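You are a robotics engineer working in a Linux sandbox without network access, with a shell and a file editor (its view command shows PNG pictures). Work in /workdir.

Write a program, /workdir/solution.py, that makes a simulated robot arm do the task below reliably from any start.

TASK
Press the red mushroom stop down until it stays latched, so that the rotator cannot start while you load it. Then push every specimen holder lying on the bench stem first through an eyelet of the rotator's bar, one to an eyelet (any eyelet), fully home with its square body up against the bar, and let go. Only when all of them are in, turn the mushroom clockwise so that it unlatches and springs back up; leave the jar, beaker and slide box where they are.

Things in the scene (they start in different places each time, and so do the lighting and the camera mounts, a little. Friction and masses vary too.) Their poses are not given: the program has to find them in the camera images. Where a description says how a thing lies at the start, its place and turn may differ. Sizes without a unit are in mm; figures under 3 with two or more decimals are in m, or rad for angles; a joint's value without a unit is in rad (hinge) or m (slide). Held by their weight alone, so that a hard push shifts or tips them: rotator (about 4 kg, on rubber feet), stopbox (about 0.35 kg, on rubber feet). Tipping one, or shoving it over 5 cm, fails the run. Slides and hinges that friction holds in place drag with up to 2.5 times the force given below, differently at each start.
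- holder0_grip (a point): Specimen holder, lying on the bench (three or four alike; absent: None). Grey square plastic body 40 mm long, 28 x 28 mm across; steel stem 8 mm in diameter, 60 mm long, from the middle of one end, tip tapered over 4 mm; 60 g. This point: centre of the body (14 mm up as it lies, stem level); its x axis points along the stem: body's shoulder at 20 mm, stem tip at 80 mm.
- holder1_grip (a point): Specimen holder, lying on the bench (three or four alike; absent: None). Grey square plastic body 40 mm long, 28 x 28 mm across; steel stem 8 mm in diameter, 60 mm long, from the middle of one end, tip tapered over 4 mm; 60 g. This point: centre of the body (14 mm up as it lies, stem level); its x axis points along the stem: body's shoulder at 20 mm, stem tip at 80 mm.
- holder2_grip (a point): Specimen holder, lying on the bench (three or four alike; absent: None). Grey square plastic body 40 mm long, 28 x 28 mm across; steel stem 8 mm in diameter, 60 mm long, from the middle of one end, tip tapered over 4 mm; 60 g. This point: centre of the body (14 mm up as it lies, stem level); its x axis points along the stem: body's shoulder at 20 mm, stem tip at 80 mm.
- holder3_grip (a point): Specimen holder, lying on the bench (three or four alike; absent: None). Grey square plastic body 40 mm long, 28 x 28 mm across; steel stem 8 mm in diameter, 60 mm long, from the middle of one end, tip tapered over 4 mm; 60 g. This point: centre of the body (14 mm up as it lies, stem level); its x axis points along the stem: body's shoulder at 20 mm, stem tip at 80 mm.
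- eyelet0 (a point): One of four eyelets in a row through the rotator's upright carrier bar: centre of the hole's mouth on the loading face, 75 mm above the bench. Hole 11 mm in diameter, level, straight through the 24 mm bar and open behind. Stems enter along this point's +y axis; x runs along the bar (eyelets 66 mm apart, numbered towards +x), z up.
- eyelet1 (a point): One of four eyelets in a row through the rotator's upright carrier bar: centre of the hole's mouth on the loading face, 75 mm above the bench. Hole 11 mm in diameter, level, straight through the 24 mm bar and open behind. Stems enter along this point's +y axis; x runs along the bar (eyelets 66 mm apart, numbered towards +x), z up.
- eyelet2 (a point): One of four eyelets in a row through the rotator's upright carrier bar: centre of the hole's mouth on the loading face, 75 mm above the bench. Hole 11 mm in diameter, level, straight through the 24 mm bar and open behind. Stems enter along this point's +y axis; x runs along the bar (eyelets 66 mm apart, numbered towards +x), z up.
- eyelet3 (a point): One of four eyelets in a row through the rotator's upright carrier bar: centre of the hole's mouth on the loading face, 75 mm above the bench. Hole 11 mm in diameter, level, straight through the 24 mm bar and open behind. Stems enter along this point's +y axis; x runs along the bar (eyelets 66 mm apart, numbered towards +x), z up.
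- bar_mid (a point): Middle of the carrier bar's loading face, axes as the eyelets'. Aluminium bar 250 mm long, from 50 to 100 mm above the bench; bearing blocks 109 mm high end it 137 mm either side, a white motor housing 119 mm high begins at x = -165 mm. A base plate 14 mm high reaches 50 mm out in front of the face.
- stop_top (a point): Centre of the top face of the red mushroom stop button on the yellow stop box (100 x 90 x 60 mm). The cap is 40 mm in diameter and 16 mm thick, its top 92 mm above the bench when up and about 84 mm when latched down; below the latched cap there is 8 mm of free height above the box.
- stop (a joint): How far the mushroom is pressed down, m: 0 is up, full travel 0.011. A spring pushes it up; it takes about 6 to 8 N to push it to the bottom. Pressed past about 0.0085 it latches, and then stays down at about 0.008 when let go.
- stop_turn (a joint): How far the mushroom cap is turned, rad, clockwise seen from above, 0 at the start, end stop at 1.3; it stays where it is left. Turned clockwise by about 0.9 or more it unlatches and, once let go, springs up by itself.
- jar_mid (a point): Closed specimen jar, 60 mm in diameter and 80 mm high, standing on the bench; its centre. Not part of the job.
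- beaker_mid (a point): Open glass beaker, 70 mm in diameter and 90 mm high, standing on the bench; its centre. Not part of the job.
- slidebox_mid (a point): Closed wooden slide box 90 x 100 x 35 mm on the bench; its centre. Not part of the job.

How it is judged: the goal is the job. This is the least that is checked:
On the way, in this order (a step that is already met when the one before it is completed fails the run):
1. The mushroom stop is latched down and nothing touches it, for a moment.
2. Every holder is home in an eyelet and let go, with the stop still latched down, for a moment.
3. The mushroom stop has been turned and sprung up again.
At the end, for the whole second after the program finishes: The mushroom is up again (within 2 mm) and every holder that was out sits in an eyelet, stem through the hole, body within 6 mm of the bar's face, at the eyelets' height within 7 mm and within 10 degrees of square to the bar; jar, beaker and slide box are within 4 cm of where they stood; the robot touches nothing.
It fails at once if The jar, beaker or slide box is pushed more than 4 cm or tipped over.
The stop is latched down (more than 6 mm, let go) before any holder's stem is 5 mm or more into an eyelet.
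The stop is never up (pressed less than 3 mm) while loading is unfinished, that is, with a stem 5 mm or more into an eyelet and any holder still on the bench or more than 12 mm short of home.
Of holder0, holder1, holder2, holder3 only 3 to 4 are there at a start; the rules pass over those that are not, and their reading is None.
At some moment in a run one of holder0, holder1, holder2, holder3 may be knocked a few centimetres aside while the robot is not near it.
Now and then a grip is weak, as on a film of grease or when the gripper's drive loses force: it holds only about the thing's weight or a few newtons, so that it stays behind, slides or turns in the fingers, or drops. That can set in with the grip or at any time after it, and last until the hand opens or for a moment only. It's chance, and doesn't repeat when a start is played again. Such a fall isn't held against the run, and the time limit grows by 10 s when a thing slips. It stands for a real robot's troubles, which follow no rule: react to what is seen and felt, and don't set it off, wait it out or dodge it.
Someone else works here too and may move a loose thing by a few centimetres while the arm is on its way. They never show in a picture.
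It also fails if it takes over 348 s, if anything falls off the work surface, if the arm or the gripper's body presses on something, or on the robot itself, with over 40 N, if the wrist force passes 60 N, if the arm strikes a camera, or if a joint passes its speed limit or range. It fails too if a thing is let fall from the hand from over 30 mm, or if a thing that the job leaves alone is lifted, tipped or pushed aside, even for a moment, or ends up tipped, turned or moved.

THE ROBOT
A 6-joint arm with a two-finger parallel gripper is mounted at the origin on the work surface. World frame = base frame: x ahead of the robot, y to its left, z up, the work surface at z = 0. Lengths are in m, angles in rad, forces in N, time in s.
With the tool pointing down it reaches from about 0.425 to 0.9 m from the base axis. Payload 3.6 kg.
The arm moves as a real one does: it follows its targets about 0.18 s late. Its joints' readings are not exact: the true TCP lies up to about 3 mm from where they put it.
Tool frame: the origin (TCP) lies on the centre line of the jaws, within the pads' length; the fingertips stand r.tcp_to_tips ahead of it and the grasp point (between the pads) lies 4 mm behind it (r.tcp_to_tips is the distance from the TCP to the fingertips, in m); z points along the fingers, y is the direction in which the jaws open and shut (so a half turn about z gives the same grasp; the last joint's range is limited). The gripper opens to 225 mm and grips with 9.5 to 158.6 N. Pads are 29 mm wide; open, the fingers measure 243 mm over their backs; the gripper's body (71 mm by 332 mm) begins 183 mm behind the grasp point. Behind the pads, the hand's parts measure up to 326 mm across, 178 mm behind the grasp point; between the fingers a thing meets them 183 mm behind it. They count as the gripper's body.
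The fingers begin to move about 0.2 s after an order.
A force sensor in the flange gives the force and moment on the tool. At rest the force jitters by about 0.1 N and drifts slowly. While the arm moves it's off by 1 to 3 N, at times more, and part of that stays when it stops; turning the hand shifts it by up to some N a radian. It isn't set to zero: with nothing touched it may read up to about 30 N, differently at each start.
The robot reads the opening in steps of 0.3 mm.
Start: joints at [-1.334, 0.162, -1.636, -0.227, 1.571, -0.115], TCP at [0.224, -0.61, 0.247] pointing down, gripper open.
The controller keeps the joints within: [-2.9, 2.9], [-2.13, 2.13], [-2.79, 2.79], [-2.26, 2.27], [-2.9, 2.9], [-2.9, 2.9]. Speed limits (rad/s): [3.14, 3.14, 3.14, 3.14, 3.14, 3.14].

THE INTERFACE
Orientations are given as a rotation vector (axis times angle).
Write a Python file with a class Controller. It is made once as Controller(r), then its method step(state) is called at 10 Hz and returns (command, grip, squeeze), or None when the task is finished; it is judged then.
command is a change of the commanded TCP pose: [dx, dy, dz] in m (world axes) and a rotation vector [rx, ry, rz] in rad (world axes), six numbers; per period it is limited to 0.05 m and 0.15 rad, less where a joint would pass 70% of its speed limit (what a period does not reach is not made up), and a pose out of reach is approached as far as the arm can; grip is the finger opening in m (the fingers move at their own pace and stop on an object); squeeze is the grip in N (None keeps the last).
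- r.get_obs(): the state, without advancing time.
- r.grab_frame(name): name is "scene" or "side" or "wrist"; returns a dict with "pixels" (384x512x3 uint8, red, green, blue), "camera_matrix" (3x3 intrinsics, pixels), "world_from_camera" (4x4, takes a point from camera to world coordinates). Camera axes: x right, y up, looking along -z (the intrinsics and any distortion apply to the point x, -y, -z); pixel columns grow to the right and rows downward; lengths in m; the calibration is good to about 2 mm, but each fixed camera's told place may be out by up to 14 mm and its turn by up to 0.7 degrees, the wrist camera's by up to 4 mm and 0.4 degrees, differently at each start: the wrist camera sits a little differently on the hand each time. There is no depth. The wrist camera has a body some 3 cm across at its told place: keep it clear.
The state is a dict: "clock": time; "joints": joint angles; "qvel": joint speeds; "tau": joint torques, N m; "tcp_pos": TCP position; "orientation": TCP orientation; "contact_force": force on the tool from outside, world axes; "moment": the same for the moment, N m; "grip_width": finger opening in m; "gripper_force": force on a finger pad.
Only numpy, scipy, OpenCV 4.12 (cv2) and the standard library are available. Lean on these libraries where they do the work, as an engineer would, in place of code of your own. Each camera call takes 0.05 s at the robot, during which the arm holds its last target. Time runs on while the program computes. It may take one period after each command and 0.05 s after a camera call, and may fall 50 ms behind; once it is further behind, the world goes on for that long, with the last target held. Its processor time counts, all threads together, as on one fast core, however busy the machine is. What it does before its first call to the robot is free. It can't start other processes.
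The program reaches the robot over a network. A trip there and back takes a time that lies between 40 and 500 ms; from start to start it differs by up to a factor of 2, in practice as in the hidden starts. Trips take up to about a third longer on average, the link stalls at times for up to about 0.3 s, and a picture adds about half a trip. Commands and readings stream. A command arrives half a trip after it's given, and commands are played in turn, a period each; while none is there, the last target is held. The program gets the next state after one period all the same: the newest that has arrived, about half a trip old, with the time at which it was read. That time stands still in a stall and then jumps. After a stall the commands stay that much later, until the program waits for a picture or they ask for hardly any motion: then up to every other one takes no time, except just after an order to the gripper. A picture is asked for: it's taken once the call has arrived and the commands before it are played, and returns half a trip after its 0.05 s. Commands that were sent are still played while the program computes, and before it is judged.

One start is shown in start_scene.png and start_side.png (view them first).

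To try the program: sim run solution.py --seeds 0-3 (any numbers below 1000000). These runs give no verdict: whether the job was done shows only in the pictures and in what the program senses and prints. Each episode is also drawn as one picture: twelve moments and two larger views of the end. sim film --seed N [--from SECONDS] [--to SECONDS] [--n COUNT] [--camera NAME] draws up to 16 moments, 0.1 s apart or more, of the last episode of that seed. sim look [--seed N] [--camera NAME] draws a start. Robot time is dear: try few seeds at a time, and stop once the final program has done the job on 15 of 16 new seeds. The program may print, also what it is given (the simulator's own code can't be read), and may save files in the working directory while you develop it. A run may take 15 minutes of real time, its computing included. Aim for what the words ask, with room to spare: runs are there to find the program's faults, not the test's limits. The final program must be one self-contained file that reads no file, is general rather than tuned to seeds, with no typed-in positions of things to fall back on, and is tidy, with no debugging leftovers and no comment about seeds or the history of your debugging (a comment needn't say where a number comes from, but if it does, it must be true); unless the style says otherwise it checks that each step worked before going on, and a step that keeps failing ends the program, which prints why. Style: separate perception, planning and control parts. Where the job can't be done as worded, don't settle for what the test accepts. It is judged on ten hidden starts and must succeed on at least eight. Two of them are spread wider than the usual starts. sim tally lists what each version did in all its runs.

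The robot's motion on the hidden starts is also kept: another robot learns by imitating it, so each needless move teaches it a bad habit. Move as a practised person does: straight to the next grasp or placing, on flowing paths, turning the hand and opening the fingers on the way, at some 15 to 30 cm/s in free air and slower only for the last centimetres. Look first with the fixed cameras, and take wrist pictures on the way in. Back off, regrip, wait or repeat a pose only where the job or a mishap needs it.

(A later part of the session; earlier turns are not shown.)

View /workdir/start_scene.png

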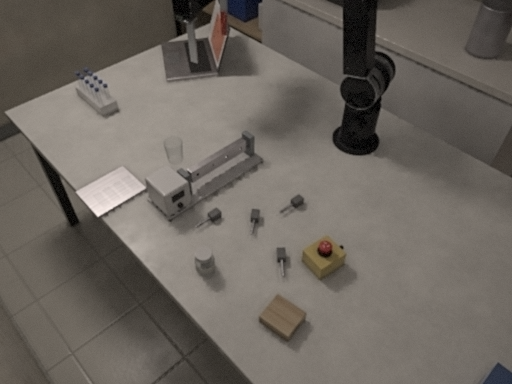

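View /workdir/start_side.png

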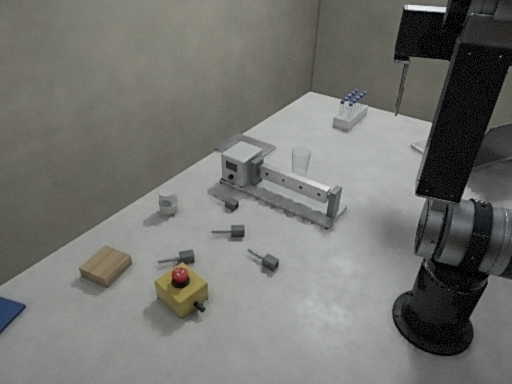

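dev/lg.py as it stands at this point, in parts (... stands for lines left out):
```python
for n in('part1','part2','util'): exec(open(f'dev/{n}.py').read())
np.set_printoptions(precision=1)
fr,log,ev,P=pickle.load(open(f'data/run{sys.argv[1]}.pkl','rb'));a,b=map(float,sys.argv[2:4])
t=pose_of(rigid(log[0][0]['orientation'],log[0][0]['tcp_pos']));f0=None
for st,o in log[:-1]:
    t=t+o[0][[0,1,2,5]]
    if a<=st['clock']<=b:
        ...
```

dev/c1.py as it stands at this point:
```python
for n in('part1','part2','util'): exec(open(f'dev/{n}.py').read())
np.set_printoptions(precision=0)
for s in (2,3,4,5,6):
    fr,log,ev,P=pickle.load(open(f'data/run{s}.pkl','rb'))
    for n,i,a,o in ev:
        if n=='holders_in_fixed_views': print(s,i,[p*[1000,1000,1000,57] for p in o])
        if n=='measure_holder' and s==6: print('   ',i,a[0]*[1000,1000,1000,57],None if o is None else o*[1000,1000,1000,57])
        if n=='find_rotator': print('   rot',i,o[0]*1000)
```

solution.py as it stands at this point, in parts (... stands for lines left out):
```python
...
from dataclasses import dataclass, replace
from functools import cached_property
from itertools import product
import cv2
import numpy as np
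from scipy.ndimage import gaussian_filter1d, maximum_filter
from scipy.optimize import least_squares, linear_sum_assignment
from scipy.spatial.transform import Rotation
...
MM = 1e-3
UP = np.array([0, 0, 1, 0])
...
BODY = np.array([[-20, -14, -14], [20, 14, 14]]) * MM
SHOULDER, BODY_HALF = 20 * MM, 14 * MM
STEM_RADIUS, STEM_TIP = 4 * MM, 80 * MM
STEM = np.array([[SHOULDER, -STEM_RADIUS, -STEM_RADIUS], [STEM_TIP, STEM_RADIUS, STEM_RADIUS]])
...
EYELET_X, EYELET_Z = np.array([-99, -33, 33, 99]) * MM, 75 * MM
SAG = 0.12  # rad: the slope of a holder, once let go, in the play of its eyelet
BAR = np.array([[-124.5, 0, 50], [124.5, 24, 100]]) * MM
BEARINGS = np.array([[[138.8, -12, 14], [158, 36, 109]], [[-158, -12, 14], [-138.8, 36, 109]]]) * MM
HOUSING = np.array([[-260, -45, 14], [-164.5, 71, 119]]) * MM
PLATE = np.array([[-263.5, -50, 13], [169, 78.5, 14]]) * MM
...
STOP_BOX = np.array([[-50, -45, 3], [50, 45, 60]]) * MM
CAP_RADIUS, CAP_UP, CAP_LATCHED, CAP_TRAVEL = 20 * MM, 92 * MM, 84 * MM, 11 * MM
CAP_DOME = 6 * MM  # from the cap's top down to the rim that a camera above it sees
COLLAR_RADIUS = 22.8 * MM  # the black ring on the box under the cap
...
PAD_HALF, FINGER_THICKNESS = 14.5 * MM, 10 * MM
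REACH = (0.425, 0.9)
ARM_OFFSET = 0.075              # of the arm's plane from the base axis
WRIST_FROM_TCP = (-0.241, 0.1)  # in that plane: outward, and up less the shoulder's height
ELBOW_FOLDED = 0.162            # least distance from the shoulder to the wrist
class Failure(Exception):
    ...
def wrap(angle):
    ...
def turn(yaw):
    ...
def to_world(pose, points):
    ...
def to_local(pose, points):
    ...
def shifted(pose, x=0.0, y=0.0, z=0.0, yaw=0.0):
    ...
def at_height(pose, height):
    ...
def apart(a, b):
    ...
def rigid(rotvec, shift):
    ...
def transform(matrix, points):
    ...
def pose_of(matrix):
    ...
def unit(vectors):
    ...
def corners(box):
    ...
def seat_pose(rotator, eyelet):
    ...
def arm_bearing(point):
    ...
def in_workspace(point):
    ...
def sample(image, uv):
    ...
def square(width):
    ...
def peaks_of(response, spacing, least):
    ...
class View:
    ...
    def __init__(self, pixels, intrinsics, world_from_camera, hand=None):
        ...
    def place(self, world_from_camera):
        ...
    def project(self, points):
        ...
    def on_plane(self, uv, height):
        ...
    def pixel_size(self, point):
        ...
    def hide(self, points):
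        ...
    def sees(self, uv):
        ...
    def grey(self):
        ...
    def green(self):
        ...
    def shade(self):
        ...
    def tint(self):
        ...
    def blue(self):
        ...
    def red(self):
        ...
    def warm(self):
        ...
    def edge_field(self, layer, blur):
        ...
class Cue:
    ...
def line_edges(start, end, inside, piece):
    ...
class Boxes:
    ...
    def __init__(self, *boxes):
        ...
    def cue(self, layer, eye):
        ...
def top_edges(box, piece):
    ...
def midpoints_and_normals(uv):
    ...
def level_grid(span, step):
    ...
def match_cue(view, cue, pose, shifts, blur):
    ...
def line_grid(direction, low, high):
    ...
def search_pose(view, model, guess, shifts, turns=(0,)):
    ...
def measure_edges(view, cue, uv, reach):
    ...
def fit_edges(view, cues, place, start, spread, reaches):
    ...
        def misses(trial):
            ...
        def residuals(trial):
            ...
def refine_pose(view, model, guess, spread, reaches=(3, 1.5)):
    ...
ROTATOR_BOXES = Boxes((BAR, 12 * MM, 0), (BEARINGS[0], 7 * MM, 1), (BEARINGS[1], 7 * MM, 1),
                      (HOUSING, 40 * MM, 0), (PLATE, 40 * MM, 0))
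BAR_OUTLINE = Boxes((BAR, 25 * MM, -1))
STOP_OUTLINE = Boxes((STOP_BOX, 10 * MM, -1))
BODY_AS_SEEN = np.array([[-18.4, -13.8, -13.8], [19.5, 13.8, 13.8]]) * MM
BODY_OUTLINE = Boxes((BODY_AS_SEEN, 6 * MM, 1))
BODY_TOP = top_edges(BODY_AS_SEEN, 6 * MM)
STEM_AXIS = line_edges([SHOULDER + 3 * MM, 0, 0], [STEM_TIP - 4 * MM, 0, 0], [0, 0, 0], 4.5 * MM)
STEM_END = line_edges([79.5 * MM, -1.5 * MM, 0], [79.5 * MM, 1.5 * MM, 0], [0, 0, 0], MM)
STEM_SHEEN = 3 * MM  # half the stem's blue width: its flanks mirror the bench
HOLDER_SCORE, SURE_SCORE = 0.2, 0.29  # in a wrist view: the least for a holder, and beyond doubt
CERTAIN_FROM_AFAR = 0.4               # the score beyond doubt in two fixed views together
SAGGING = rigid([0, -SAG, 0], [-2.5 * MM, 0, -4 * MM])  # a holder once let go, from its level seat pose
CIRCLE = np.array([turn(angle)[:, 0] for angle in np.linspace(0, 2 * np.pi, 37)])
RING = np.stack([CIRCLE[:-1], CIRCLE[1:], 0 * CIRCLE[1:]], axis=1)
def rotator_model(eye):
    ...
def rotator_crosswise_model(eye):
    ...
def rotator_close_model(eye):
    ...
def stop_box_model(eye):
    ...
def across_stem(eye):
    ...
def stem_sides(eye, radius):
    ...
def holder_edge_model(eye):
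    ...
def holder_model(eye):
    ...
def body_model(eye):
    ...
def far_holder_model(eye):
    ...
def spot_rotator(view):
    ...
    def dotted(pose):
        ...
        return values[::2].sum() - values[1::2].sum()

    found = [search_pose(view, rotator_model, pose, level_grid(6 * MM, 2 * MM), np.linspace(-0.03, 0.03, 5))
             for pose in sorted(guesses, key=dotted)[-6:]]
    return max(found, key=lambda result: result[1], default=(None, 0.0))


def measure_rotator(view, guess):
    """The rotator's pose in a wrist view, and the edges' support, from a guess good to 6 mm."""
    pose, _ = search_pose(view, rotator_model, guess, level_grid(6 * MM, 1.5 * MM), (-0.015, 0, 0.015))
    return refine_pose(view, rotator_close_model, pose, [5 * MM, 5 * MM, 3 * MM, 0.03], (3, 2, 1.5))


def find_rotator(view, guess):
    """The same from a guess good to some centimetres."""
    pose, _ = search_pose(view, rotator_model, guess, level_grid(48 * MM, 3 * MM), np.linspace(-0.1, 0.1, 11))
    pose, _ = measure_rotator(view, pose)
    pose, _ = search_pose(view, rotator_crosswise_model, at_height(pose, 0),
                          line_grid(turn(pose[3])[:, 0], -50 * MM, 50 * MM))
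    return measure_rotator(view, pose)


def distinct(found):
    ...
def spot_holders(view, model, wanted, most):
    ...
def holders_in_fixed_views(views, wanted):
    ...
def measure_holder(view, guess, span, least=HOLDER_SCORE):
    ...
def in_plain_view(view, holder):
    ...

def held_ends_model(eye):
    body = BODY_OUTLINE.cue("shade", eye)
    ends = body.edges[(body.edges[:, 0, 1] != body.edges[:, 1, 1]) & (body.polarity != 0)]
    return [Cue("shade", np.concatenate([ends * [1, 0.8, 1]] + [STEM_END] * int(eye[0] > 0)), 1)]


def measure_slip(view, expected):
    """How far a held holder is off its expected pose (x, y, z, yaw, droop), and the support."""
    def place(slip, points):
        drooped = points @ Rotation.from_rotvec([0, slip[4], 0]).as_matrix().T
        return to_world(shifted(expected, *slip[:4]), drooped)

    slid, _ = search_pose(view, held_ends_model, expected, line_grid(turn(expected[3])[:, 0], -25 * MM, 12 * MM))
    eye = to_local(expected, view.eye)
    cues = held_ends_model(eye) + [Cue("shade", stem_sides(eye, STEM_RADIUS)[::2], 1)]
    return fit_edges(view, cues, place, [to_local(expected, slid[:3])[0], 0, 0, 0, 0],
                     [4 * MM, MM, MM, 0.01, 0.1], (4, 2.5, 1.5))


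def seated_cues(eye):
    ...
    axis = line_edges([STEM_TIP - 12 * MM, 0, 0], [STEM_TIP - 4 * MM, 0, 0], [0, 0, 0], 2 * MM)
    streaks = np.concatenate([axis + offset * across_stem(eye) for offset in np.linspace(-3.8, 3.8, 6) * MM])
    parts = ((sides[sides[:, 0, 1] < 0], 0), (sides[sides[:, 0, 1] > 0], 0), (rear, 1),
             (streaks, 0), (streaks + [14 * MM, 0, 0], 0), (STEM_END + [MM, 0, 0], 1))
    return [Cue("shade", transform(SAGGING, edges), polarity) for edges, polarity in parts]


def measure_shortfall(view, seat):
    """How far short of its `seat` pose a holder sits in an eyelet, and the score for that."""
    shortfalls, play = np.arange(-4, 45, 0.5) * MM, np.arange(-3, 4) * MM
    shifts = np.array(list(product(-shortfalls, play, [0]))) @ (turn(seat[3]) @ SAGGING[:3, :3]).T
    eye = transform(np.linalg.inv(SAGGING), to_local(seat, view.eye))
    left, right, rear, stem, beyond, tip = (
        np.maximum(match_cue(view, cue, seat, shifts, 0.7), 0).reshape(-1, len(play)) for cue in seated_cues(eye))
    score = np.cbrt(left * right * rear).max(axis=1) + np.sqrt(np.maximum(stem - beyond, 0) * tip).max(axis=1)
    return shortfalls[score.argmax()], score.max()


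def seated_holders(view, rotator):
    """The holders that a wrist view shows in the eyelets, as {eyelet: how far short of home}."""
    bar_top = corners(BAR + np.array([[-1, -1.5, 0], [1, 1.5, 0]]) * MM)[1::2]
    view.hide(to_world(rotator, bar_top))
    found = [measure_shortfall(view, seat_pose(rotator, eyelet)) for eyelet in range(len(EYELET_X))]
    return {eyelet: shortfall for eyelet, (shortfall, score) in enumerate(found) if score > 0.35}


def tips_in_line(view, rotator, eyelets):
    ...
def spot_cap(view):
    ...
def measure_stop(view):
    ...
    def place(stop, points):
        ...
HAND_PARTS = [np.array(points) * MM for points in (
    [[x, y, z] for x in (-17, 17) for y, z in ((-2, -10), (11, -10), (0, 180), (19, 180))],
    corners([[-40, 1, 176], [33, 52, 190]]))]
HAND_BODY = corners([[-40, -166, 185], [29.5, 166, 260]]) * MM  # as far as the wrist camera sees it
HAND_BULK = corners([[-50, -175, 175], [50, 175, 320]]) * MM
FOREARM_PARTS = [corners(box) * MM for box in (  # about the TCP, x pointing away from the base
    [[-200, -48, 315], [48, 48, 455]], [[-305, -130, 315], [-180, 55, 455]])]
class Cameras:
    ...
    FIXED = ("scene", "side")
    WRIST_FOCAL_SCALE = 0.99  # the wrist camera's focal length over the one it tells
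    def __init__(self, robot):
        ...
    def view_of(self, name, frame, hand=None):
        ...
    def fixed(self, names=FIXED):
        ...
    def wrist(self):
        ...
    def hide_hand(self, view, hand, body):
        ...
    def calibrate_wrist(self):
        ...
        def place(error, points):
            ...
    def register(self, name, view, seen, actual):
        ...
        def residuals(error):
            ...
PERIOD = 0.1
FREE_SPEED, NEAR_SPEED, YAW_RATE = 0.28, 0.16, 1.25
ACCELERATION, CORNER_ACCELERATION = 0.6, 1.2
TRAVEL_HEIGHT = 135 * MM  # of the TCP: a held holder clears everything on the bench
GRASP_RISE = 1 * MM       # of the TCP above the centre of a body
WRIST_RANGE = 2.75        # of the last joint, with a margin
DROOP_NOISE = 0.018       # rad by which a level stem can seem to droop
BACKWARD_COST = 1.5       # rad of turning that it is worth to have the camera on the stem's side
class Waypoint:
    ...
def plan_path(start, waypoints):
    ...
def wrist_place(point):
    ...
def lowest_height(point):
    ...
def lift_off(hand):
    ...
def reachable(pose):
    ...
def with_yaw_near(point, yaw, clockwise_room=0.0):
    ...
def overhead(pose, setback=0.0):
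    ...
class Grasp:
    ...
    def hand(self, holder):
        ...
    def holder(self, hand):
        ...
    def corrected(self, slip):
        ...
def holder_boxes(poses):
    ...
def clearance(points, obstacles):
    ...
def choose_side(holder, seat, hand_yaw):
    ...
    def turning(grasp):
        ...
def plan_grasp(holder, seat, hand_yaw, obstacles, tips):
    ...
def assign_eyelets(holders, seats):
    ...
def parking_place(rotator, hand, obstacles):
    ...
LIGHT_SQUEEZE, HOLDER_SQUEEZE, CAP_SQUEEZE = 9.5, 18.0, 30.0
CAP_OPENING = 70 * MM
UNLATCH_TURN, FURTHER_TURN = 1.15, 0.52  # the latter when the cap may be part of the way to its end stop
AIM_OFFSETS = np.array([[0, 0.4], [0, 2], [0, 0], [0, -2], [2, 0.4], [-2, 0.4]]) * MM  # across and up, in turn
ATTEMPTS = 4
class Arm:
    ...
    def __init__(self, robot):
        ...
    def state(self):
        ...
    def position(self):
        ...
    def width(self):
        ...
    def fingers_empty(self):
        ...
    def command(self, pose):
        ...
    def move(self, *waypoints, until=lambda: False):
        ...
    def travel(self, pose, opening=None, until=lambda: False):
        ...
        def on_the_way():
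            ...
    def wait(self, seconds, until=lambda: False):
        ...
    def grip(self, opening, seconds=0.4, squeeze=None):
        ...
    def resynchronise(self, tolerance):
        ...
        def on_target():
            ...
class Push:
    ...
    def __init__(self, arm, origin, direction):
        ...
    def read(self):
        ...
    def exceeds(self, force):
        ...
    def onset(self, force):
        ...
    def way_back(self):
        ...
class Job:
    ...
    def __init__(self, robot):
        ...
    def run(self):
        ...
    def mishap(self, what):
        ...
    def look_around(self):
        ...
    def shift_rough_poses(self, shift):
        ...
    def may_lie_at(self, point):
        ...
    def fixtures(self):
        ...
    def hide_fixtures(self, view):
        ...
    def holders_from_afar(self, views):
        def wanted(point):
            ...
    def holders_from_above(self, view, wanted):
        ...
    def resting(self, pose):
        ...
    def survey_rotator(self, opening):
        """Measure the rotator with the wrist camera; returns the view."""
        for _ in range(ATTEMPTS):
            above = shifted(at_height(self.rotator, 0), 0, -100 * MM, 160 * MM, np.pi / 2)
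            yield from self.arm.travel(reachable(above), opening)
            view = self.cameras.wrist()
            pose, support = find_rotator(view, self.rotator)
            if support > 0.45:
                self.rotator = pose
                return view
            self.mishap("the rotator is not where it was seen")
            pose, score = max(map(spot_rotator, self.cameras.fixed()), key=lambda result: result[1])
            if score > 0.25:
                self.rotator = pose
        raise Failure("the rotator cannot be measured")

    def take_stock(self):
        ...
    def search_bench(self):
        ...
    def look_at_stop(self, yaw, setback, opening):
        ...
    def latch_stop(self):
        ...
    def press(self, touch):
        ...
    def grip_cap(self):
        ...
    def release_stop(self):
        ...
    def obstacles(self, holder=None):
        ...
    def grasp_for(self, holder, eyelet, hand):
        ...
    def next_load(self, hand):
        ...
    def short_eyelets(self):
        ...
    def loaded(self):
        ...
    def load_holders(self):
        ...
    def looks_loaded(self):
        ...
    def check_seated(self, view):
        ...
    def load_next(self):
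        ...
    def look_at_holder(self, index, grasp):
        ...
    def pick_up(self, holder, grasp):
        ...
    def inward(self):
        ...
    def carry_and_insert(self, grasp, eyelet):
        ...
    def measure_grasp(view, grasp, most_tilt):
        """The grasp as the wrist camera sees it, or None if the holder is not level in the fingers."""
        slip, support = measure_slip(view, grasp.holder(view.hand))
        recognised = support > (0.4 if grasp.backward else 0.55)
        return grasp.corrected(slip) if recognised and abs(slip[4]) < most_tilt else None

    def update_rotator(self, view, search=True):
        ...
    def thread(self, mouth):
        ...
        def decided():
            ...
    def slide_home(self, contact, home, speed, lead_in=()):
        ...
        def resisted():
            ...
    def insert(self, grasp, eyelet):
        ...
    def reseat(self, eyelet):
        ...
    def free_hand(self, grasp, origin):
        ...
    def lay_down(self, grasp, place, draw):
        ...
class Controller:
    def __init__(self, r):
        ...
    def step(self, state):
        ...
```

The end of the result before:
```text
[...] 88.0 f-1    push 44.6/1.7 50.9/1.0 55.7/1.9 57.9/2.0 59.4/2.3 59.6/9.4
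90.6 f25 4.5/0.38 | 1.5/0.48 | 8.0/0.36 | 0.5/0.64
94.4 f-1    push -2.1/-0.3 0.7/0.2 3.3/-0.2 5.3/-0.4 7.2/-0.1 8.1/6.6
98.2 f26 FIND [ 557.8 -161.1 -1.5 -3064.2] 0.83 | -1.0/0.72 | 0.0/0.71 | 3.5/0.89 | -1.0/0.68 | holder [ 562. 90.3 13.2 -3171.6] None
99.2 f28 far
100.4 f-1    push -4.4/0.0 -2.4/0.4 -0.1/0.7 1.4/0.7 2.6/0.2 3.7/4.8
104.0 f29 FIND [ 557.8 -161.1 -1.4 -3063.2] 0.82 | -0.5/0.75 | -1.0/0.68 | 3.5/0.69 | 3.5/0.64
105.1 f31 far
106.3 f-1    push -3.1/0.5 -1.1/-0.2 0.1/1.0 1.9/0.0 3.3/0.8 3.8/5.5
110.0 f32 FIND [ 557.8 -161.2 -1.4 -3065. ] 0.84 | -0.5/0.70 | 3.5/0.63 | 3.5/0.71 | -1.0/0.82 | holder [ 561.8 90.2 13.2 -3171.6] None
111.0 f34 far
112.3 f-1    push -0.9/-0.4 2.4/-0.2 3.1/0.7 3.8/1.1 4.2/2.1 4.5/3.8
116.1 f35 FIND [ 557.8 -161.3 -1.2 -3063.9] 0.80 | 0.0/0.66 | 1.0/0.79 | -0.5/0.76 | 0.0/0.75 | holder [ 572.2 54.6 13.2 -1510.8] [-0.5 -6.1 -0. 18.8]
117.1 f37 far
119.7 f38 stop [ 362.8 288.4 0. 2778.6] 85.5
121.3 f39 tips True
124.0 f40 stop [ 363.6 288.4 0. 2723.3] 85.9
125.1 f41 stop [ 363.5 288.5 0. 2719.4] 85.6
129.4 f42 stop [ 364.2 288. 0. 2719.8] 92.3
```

```bash
cd /workdir && cp data/run100.pkl data/run900.pkl; cp data/run101.pkl data/run901.pkl; python3 - <<'E'
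for n in('part1','part2','util'): exec(open(f'dev/{n}.py').read())
fr,log,ev,P=pickle.load(open('data/run101.pkl','rb'));c,W=cams(fr);ims=[]
for i in(29,32,16,25):
    v=W(fr[i]);im=big(v,5)
    for n,j,A,o in ev:
        if j==i and n=='measure_shortfall':
            q=seated_cues(to_local(A[0],v.eye))
            for q in q[:3]+q[5:]: paint(im,v.project(to_world(A[0],q.edges)),5)
    rot=[e[3][0] for e in ev if e[0]=='find_rotator'][-1]
    ims.append(cv2.getRectSubPix(im,(1500,560 if i>26 else 400),tuple(v.project(to_world(rot,[0,.008 if i>26 else -.02,.07]))*5)))
cv2.imwrite('m.png',np.vstack(ims))
fr,log,ev,P=pickle.load(open('data/run100.pkl','rb'));c,W=cams(fr);ims=[]
for i in(13,14,21):
    v=W(fr[i]);ims.append(cv2.getRectSubPix(big(v,7),(500,800),tuple(v.project(v.hand[:3])*7+[0,180])))
cv2.imwrite('m2.png',np.hstack(ims))
E
cat dev/lg.py; python3 dev/lg.py 100 54.3 55.9;echo; python3 dev/lg.py 100 57.5 58.8; echo; python3 dev/lg.py 100 49.5 51.5; echo;python3 dev/lg.py 100 74.8 75.6
```

View /workdir/m.png

View /workdir/m2.png

```text
for n in('part1','part2','util'): exec(open(f'dev/{n}.py').read())
np.set_printoptions(precision=1)
fr,log,ev,P=pickle.load(open(f'data/run{sys.argv[1]}.pkl','rb'));a,b=map(float,sys.argv[2:4])
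t=pose_of(rigid(log[0][0]['orientation'],log[0][0]['tcp_pos']));f0=None
for st,o in log[:-1]:
    t=t+o[0][[0,1,2,5]]
    if a<=st['clock']<=b:
        if f0 is None: f0=st['contact_force'];m0=st['moment']
        print('%.2f'%st['clock'],t*1000,'%.0f'%(o[1]*1000),pose_of(rigid(st['orientation'],st['tcp_pos']))*1000,st['contact_force']-f0,'Mz %.3f w %.1f gf %.1f qv %.3f'%((st['moment']-m0)[2],st['grip_width']*1000,st['gripper_force'],abs(st['qvel']).max()))
54.37 [ 543.  -123.5   76.4 1407. ] 0 [ 547.5 -109.5  112.  1407. ] [0. 0. 0.] Mz 0.000 w 28.0 gf 18.0 qv 0.436
54.48 [ 542.6 -125.5   76.4 1407. ] 0 [ 547.2 -111.    96.4 1407.1] [ 1.7  0.8 -1. ] Mz 0.005 w 28.0 gf 18.0 qv 0.433
54.59 [ 542.3 -127.4   76.4 1407. ] 0 [ 546.2 -114.    85.3 1407.1] [ 2.2  0.6 -2.3] Mz -0.006 w 28.0 gf 18.0 qv 0.254
54.67 [ 542.  -129.4   76.4 1407. ] 0 [ 545.4 -117.3   80.9 1407. ] [ 1.7  0.9 -1.5] Mz -0.005 w 28.0 gf 18.0 qv 0.129
54.67 [ 541.7 -131.4   76.4 1407. ] 0 [ 545.4 -117.3   80.9 1407. ] [ 1.7  0.9 -1.5] Mz -0.005 w 28.0 gf 18.0 qv 0.129
54.89 [ 541.4 -132.9   76.4 1407. ] 0 [ 543.7 -123.9   77.8 1406.9] [1.4 0.1 0.2] Mz 0.022 w 28.0 gf 18.0 qv 0.038
54.98 [ 541.4 -133.1   76.4 1407. ] 0 [ 543.3 -125.2   77.5 1406.9] [1.4 0.2 0.1] Mz 0.016 w 28.0 gf 18.0 qv 0.027
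55.08 [ 541.3 -133.3   76.4 1407. ] 0 [ 542.8 -126.6   77.2 1407. ] [ 1.4  0.4 -0.2] Mz -0.004 w 28.0 gf 18.0 qv 0.031
55.19 [ 541.3 -133.5   76.4 1407. ] 0 [ 542.5 -128.1   77.  1407.2] [1.7 3.1 0.8] Mz -0.014 w 28.0 gf 18.0 qv 0.036
55.27 [ 541.8 -130.8   76.4 1407. ] 0 [ 542.5 -128.4   76.9 1407.5] [2.1 8.1 1.8] Mz -0.003 w 28.0 gf 18.0 qv 0.035
55.38 [ 542.8 -124.4   76.4 1407. ] 0 [ 542.5 -128.7   76.7 1408.1] [ 2.4 12.7  2. ] Mz -0.019 w 28.0 gf 18.0 qv 0.025
55.48 [ 543.8 -118.1   76.4 1407. ] 0 [ 542.6 -128.9   76.7 1408.6] [ 3.9 14.3  0.6] Mz 0.041 w 28.0 gf 18.0 qv 0.018
55.59 [ 544.6 -113.5   76.4 1407. ] 0 [ 542.4 -129.3   76.6 1408.8] [ 3.7 12.2  0.4] Mz 0.064 w 28.0 gf 18.0 qv 0.001
55.66 [ 545.4 -108.8   76.4 1407. ] 0 [ 542.4 -129.3   76.6 1408.9] [ 3.9 12.4  0.4] Mz 0.045 w 28.0 gf 18.0 qv 0.002
55.74 [ 545.7 -106.8   77.7 1407. ] 0 [ 542.4 -129.3   76.6 1409. ] [3.4 8.8 0.2] Mz 0.052 w 28.0 gf 18.0 qv 0.017
55.83 [ 545.7 -106.8   84.7 1407. ] 0 [ 542.6 -128.2   76.6 1411.3] [ 1.5 -1.3 -0.4] Mz 0.001 w 28.0 gf 18.0 qv 0.104

57.58 [ 543.5 -125.7   78.  1407. ] 0 [ 549.4 -108.4  113.5 1406.5] [0. 0. 0.] Mz 0.000 w 28.0 gf 18.0 qv 0.446
57.68 [ 543.2 -127.7   78.  1407. ] 0 [ 549.3 -110.2   99.2 1403.4] [-0.1  0.7 -2.8] Mz -0.033 w 28.0 gf 18.0 qv 0.408
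57.79 [ 542.9 -129.6   78.  1407. ] 0 [ 548.4 -114.    89.  1404.5] [-0.8  0.3 -3.5] Mz -0.010 w 28.0 gf 18.0 qv 0.229
57.88 [ 542.5 -131.6   78.  1407. ] 0 [ 547.1 -118.3   84.1 1406. ] [-0.1 -0.4 -2.4] Mz -0.013 w 28.0 gf 18.0 qv 0.102
57.96 [ 542.2 -133.5   78.  1407. ] 0 [ 546.  -121.4   81.9 1406.3] [-0.4 -0.  -3.2] Mz -0.006 w 28.0 gf 18.0 qv 0.074
58.05 [ 542. -135.   78. 1407.] 0 [ 544.9 -124.4   80.4 1406.2] [ 0.   0.1 -2.1] Mz 0.016 w 28.0 gf 18.0 qv 0.055
58.17 [ 541.9 -135.2   78.  1407. ] 0 [ 543.9 -127.6   79.4 1406.2] [-0.  -0.1 -1.5] Mz 0.001 w 28.0 gf 18.0 qv 0.044
58.29 [ 542.4 -132.6   78.  1407. ] 0 [ 543.4 -129.3   79.  1407. ] [ 1.7 12.   0.4] Mz -0.005 w 28.0 gf 18.0 qv 0.037
58.38 [ 543.4 -126.4   78.  1407. ] 0 [ 543.3 -129.8   78.7 1407.6] [ 1.8 14.5  1.4] Mz -0.016 w 28.0 gf 18.0 qv 0.034
58.48 [ 544.4 -120.4   78.  1407. ] 0 [ 542.8 -131.5   78.5 1408.1] [ 1.9 11.6 -1.3] Mz 0.068 w 28.0 gf 18.0 qv 0.029
58.59 [ 545.1 -115.8   78.  1407. ] 0 [ 542.5 -132.5   78.4 1408.1] [ 2.3 11.3 -0.9] Mz 0.093 w 28.0 gf 18.0 qv 0.008
58.69 [ 545.9 -111.2   78.  1407. ] 0 [ 542.5 -132.6   78.4 1408.1] [ 2.2 11.6 -1. ] Mz 0.082 w 28.0 gf 18.0 qv 0.001
58.77 [ 546.3 -108.9   78.9 1407. ] 0 [ 542.6 -132.1   78.3 1409.3] [-0.9  1.6 -2.8] Mz -0.021 w 28.0 gf 18.0 qv 0.041

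49.54 [ 544.6  -24.7  107.4 -270. ] 44 [ 501.5   -0.5  129.  -684.5] [0. 0. 0.] Mz 0.000 w 44.0 gf 0.0 qv 0.713
49.63 [ 545.9  -25.4   87.9 -255.8] 44 [ 507.8   -3.9  127.3 -613.4] [ 0.  -1.3 -0.7] Mz 0.024 w 44.0 gf 0.0 qv 0.931
49.72 [ 545.9  -25.4   68.3 -255.8] 44 [ 514.7   -7.7  125.3 -535. ] [ 2.2 -1.3 -2. ] Mz 0.012 w 44.0 gf 0.0 qv 1.059
49.83 [ 545.9  -25.4   50.9 -255.8] 44 [ 524.7  -13.3  121.5 -421.6] [ 0.7 -0.8 -0.5] Mz 0.029 w 44.0 gf 0.0 qv 0.969
49.94 [ 545.9  -25.4   39.1 -255.8] 44 [ 532.6  -17.6  114.7 -337.2] [-0.2  0.4 -2.3] Mz 0.067 w 44.0 gf 0.0 qv 0.674
50.04 [ 545.9  -25.4   31.1 -255.8] 44 [ 541.7  -21.   106.  -289.5] [ 4.9 -1.9  3.3] Mz 0.051 w 44.0 gf 0.0 qv 0.555
50.13 [ 545.9  -25.4   23.3 -255.8] 44 [ 544.8  -22.3   91.4 -268.5] [ 3.  -1.3 -0.4] Mz 0.031 w 44.0 gf 0.0 qv 0.627
50.23 [ 545.9  -25.4   15.8 -255.8] 44 [ 545.5  -22.6   73.2 -259.3] [ 1.5 -0.6 -2.9] Mz 0.032 w 44.0 gf 0.0 qv 0.632
50.34 [ 545.9  -25.4   13.  -255.8] 44 [ 545.4  -22.8   55.8 -255.9] [ 1.7  0.4 -3.3] Mz 0.028 w 44.0 gf 0.0 qv 0.511
50.42 [ 545.9  -25.4   13.  -255.8] 0 [ 545.4  -22.8   46.5 -255.1] [ 2.5 -0.4 -2.2] Mz 0.041 w 44.0 gf 0.0 qv 0.411
50.52 [ 545.9  -25.4   13.  -255.8] 0 [ 545.5  -22.8   36.7 -254.6] [ 2.5 -0.8 -2.9] Mz 0.032 w 44.0 gf 0.0 qv 0.339
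50.62 [ 545.9  -25.4   13.  -255.8] 0 [ 545.6  -22.8   27.7 -254.4] [ 1.2  0.2 -0.7] Mz 0.038 w 44.0 gf 0.0 qv 0.299
50.74 [ 545.9  -25.4   13.  -255.8] 0 [ 545.8  -23.5   20.  -254.1] [ 1.1 -0.2 -1. ] Mz 0.037 w 44.0 gf 0.0 qv 0.197
50.77 [ 545.9  -25.4   13.  -255.8] 0 [ 545.9  -23.8   18.4 -254.2] [ 2.  -0.4 -1.2] Mz 0.032 w 44.0 gf 0.0 qv 0.152
50.93 [ 544.8  -25.2   15.8 -255.8] 0 [ 545.9  -25.    14.7 -255.3] [ 2.  -0.2 -0.8] Mz 0.031 w 40.2 gf 0.0 qv 0.038
51.03 [ 543.1  -24.9   24.5 -255.8] 0 [ 545.9  -25.4   14.1 -255.7] [ 1.7 -1.4 -1.3] Mz 0.033 w 28.3 gf 0.1 qv 0.014
51.10 [ 543.1  -24.9   39.4 -255.8] 0 [ 546.2  -25.6   14.1 -255.9] [0.9 0.2 3.1] Mz 0.026 w 28.0 gf 17.9 qv 0.012
51.24 [ 543.1  -24.9   60.  -255.8] 0 [ 546.4  -25.8   14.1 -256. ] [1.  0.3 5. ] Mz 0.032 w 28.0 gf 17.9 qv 0.001
51.34 [ 543.1  -24.9   82.  -255.8] 0 [ 546.4  -25.8   14.1 -256. ] [1.2 0.6 4.4] Mz 0.025 w 28.0 gf 17.9 qv 0.003
51.39 [ 543.1  -25.2  103.9 -250.2] 0 [ 545.9  -25.8   14.6 -256.2] [ 2.6 -0.2 -2.9] Mz 0.042 w 28.0 gf 17.9 qv 0.136

74.80 [  539.7  -135.9    76.  -1724.3] 0 [  542.6  -125.2    78.7 -1724.4] [0. 0. 0.] Mz 0.000 w 28.0 gf 17.9 qv 0.040
74.91 [  539.7  -136.1    76.  -1724.3] 0 [  541.8  -127.3    77.7 -1724.3] [-0.  -0.3 -0.4] Mz 0.011 w 28.0 gf 17.9 qv 0.037
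75.00 [  539.6  -136.3    76.  -1724.3] 0 [  541.2  -129.     77.1 -1724.3] [-0.2  0.4 -0.3] Mz 0.007 w 28.0 gf 17.9 qv 0.036
75.14 [  539.6  -136.5    76.  -1724.3] 0 [  540.5  -131.7    76.7 -1724.2] [0.  0.3 0.1] Mz -0.008 w 28.0 gf 17.9 qv 0.036
75.22 [  539.6  -136.7    76.  -1724.3] 0 [  540.1  -133.2    76.5 -1724.2] [-0.1  0.3 -0.6] Mz -0.008 w 28.0 gf 17.9 qv 0.035
75.36 [  539.1  -139.6    76.  -1724.3] 0 [  539.5  -135.2    76.2 -1724.3] [-0.8  0.2 -0.1] Mz -0.006 w 28.0 gf 17.9 qv 0.021
75.45 [  538.   -147.     76.  -1724.3] 0 [  539.3  -135.9    76.1 -1724.3] [-0.3 -0.1 -0.2] Mz 0.001 w 28.0 gf 17.9 qv 0.012
75.56 [  536.8  -154.9    76.  -1724.3] 0 [  539.1  -136.3    76.1 -1724.3] [-0.1  0.1 -0.5] Mz 0.012 w 28.0 gf 17.9 qv 0.006
```

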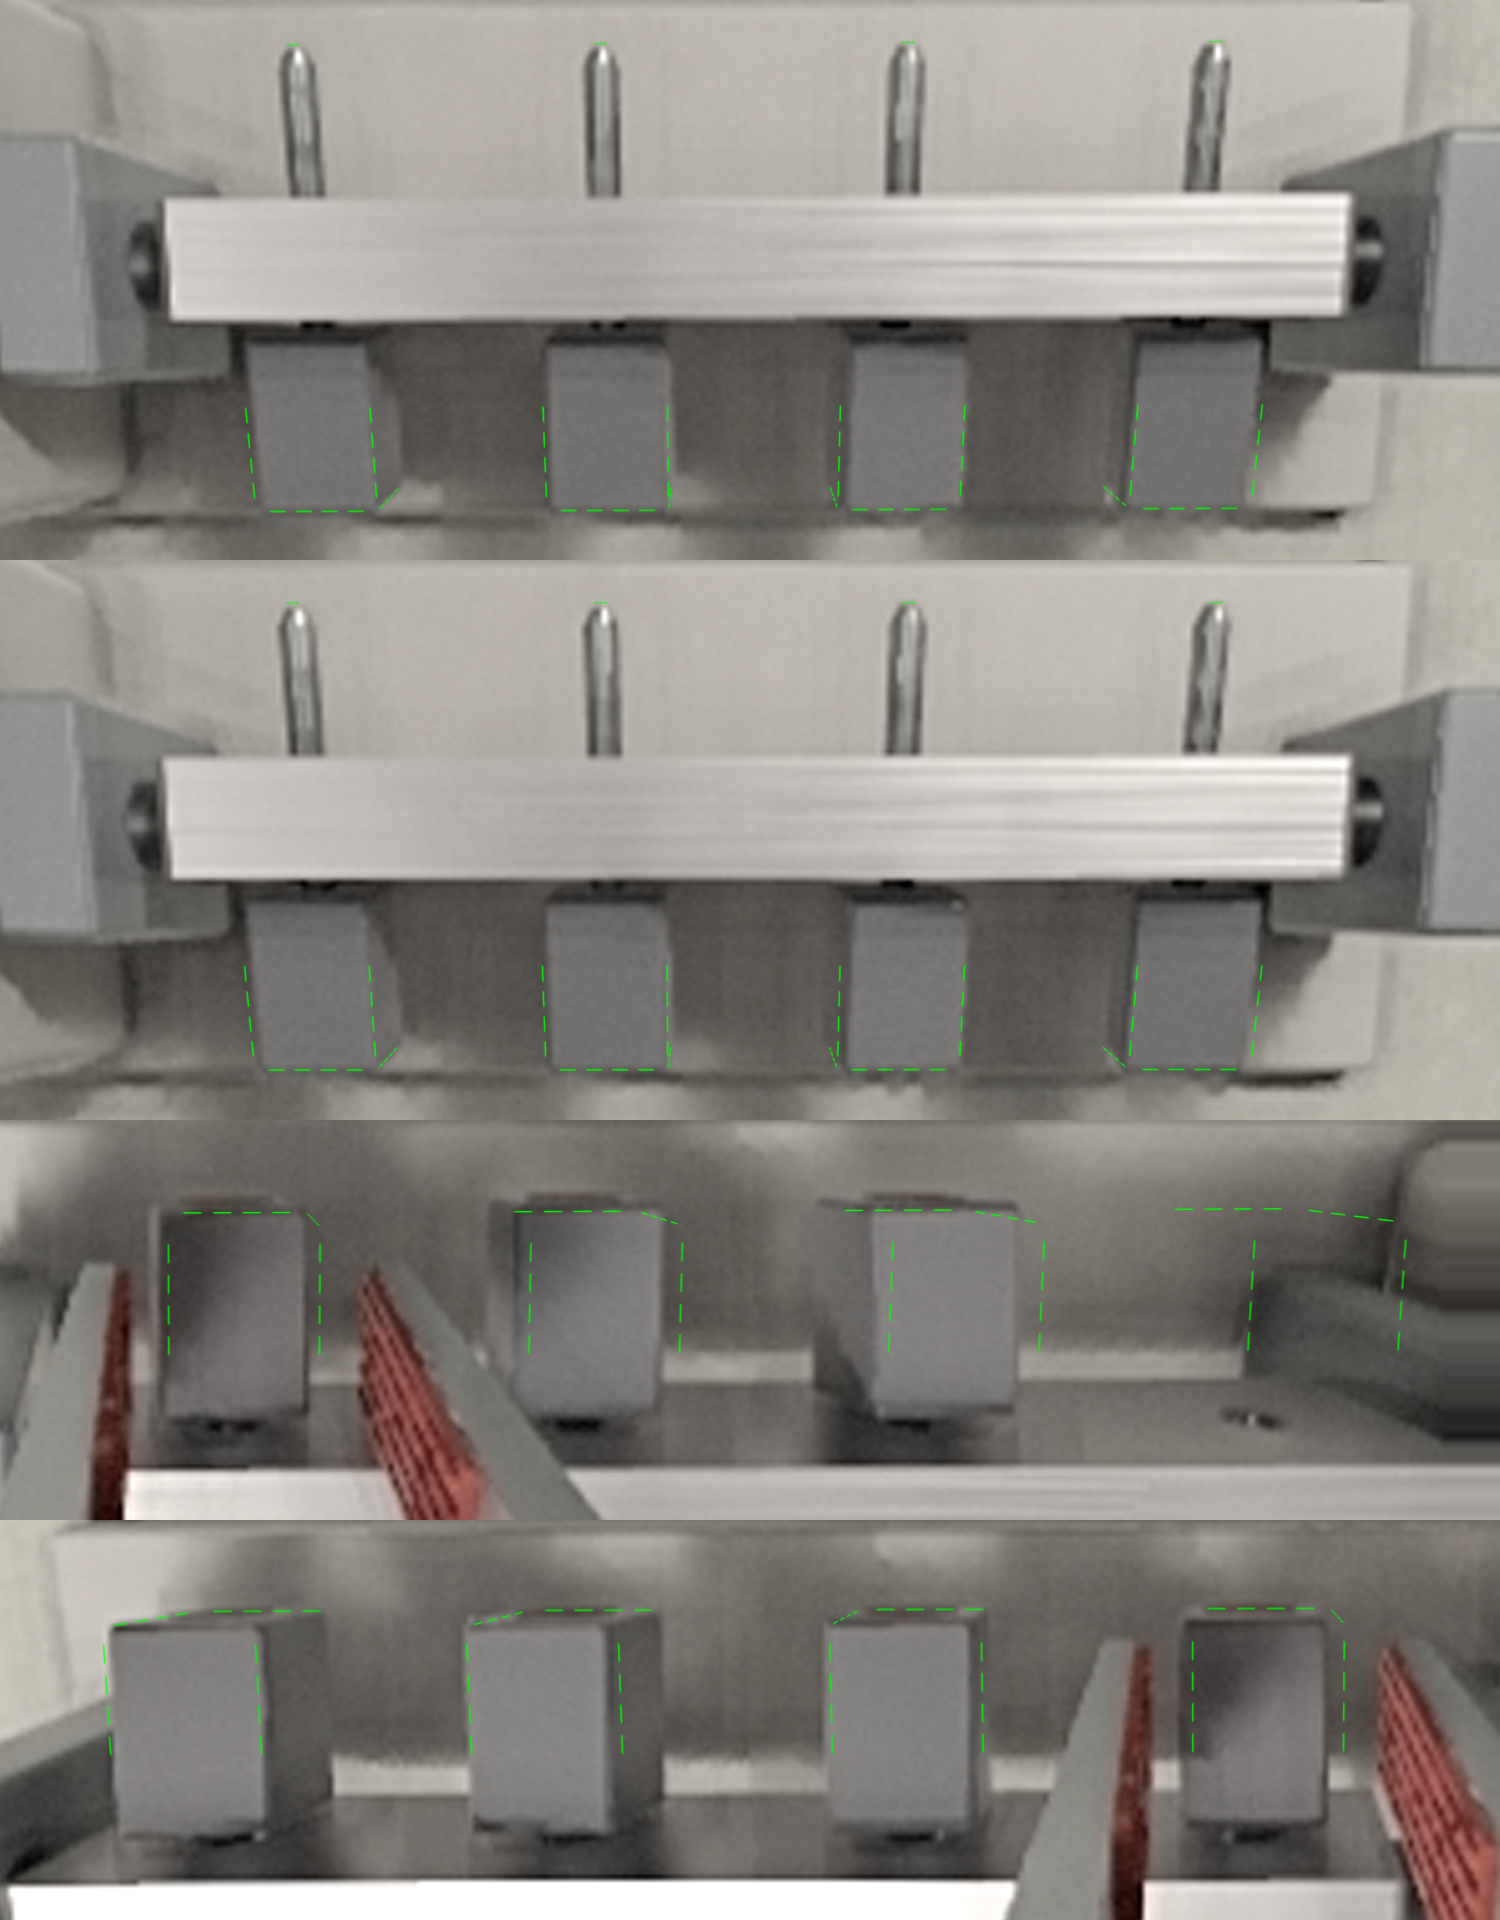

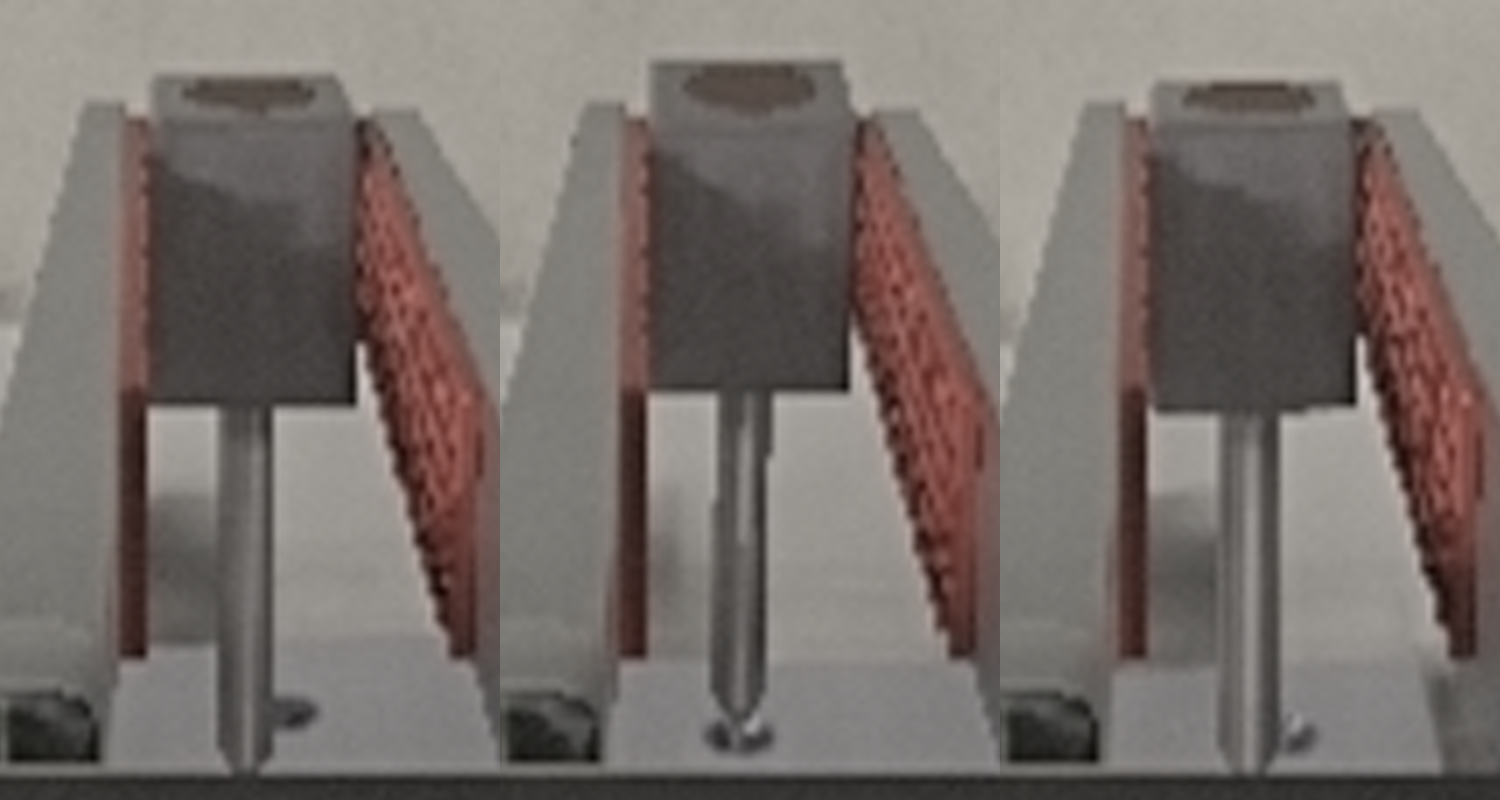

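```bash
cd /workdir && cat > dev/c9.py <<'E'
for n in('part1','part2','util'): exec(open(f'dev/{n}.py').read())
ims=[]
for s in (1,3,4,5,900,901,102):
    fr,log,ev,P=pickle.load(open(f'data/run{s}.pkl','rb'));c,W=cams(fr)
    for n,i,a,o in ev:
        if n=='measure_slip':
            v=W(fr[i]);ex=a[0];eye=to_local(ex,v.eye)
            if eye[0]>0: continue
            def place(slip, points): return to_world(shifted(ex, *slip[:4]), points @ Rotation.from_rotvec([0, slip[4], 0]).as_matrix().T)
            out=[]
            cr=line_edges([-19.3*MM,-11*MM,13.6*MM],[-19.3*MM,11*MM,13.6*MM],[0,0,14*MM],5*MM)
            base=held_ends_model(eye)+[Cue("shade", stem_sides(eye, STEM_RADIUS)[::2], 1)]
            for extra in([Cue('shade',cr,0)],[Cue('tint',cr,-1)],[Cue('tint',cr,-1),Cue('shade',cr,0)]):
                r,su=fit_edges(v,base+extra,place,[o[0][0],0,0,0,0],[4 * MM, MM, MM, 0.01, 0.1], (4, 2.5, 1.5));out.append('%4.0f %.2f'%(r[4]*1000,su))
            print(s,i,'%4.0f |'%(o[0][4]*1000),' | '.join(out))
            im=big(v,6);paint(im,v.project(place(o[0]*[1,1,1,1,0],cr))[:1],6)
            ctr=tuple(v.project(ex[:3])*6+[0,-60])
            t=cv2.cvtColor(cv2.resize(np.clip(v.tint+128,0,255).astype(np.uint8),None,fx=6,fy=6,interpolation=cv2.INTER_CUBIC),cv2.COLOR_GRAY2BGR);paint(t,v.project(place(o[0]*[1,1,1,1,0],cr))[:1],6)
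            ims.append(np.vstack([cv2.getRectSubPix(x,(220,200),ctr) for x in(im,t)]))
cv2.imwrite('m.png',grid(ims,8))
E
python3 dev/c9.py
cat > dev/c10.py <<'E'
for n in('part1','part2','util'): exec(open(f'dev/{n}.py').read())
old=seated_cues
def variant(k):
    def f(eye):
        c=old(eye);side=across_stem(eye)[0]
        if k&1:
            o=np.array([[76.3,-4],[78.7,-3],[80.4,-1.3],[80.4,1.3],[78.7,3],[76.3,4]])*MM;p=o[:,:1]*[1,0,0]+o[:,1:]*side
            c[5]=Cue('shade',transform(SAGGING,np.stack([p[:-1],p[1:],0*p[1:]+[.07,0,0]],1)),1)
        if k&2:
            axis=line_edges([81*MM,0,0],[85*MM,0,0],[0,0,0],2*MM)
            c[4]=Cue('shade',transform(SAGGING,np.concatenate([axis + offset * across_stem(eye) for offset in np.linspace(-3.8, 3.8, 6) * MM])),0)
        return c
    return f
D=[]
for s in (1,2,3,4,5,6,900,901,102,103):
    fr,log,ev,P=pickle.load(open(f'data/run{s}.pkl','rb'));c,W=cams(fr);R={}
    for n,i,a,o in ev:
        if n in('find_rotator','measure_rotator') and o[1]>.45: R[i]=o
    for i,(rot,sup) in R.items():
        v=W(fr[i])
        if abs(wrap(v.hand[3]-rot[3]-np.pi/2))<1: seated_holders(v,rot);D+=[(s,i,e,v,seat_pose(rot,e)) for e in range(4)]
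for k in range(4):
    seated_cues=variant(k);r=np.array([measure_shortfall(d[3],d[4]) for d in D])
    print(k,'mid scores',np.sort(r[(r[:,1]>.17)&(r[:,1]<.7),1]));print('   ',[(d[:3],round(float(a)*1000,1),round(float(b),2)) for d,(a,b) in zip(D,r) if b>.3 and abs(a)>.0016])
E
python3 dev/c10.py
```

View /workdir/m.png

```text
1 12    1 |   22 0.97 |  -67 0.95 |  -66 0.91
1 14    6 |   -2 0.88 |   -4 0.83 |  -61 0.88
3 10  -35 |  -65 0.98 |  -65 0.98 |  -77 0.98
3 12  -23 |  -52 0.99 |  -47 0.94 |  -78 0.99
4 8   -2 |    0 0.88 |  -18 0.67 |   -0 0.83
5 6    1 |    3 0.98 |  -74 0.89 |  -78 0.91
900 13   -4 |  -21 0.87 |  -17 0.87 |  -60 0.95
900 14   15 |   24 1.00 |   19 1.00 |   23 1.00
900 21   -5 |  -71 0.87 |  -73 0.87 |  -77 0.85
901 14  -17 |   -3 0.64 |  -83 0.59 |  -81 0.62
901 15  -49 |  -46 0.60 |  -46 0.60 | -142 0.63
901 24  -32 |    6 0.76 |  -75 0.78 |    5 0.69
102 6    5 |  -76 0.65 |  -78 0.65 |  -78 0.70
102 7  -67 |  -71 0.58 |  -66 0.58 |  -75 0.53
102 13   30 |  -19 0.60 |  -88 0.60 |  -89 0.66
0 mid scores [0.18 0.18 0.19 0.24 0.58 0.6  0.63 0.64 0.66 0.66 0.68 0.68 0.68 0.69 0.69]
    [((2, 12, 1), 4.5, 0.87), ((2, 13, 1), 4.0, 0.58), ((901, 17, 1), 3.0, 0.66), ((901, 17, 2), 3.5, 0.82), ((901, 26, 2), 3.5, 0.89), ((901, 29, 2), 3.5, 0.69), ((901, 29, 3), 3.5, 0.64), ((901, 32, 1), 3.5, 0.63), ((901, 32, 2), 3.5, 0.71)]
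1 mid scores [0.18 0.24 0.52 0.53 0.61 0.62 0.63 0.63 0.65 0.65 0.65 0.66 0.69]
    [((2, 12, 1), 4.5, 0.84), ((2, 13, 1), 4.0, 0.53), ((901, 17, 1), 2.5, 0.63), ((901, 17, 2), 2.0, 0.83), ((901, 20, 1), 2.5, 0.84), ((901, 26, 2), 3.0, 0.76), ((901, 29, 2), 3.0, 0.63), ((901, 29, 3), 3.5, 0.52), ((901, 32, 1), 3.0, 0.69), ((901, 32, 2), 2.5, 0.65), ((901, 35, 1), 2.5, 0.81)]
2 mid scores [0.18 0.18 0.19 0.24 0.58 0.6  0.63 0.64 0.66 0.66 0.68 0.68 0.68 0.69 0.7 ]
    [((2, 12, 1), 4.5, 0.87), ((2, 13, 1), 4.0, 0.58), ((901, 17, 1), 3.0, 0.66), ((901, 17, 2), 3.5, 0.82), ((901, 26, 2), 3.5, 0.88), ((901, 29, 2), 3.5, 0.69), ((901, 29, 3), 3.5, 0.64), ((901, 32, 1), 3.5, 0.63), ((901, 32, 2), 3.5, 0.71)]
3 mid scores [0.18 0.24 0.51 0.53 0.61 0.62 0.63 0.63 0.65 0.65 0.65 0.66 0.67]
    [((2, 12, 1), 4.5, 0.84), ((2, 13, 1), 4.0, 0.53), ((901, 17, 1), 2.5, 0.63), ((901, 17, 2), 2.0, 0.83), ((901, 20, 1), 2.5, 0.84), ((901, 26, 2), 2.5, 0.73), ((901, 29, 2), 3.0, 0.63), ((901, 29, 3), 3.0, 0.51), ((901, 32, 1), 3.0, 0.67), ((901, 32, 2), 2.5, 0.65), ((901, 35, 1), 2.5, 0.81)]
```

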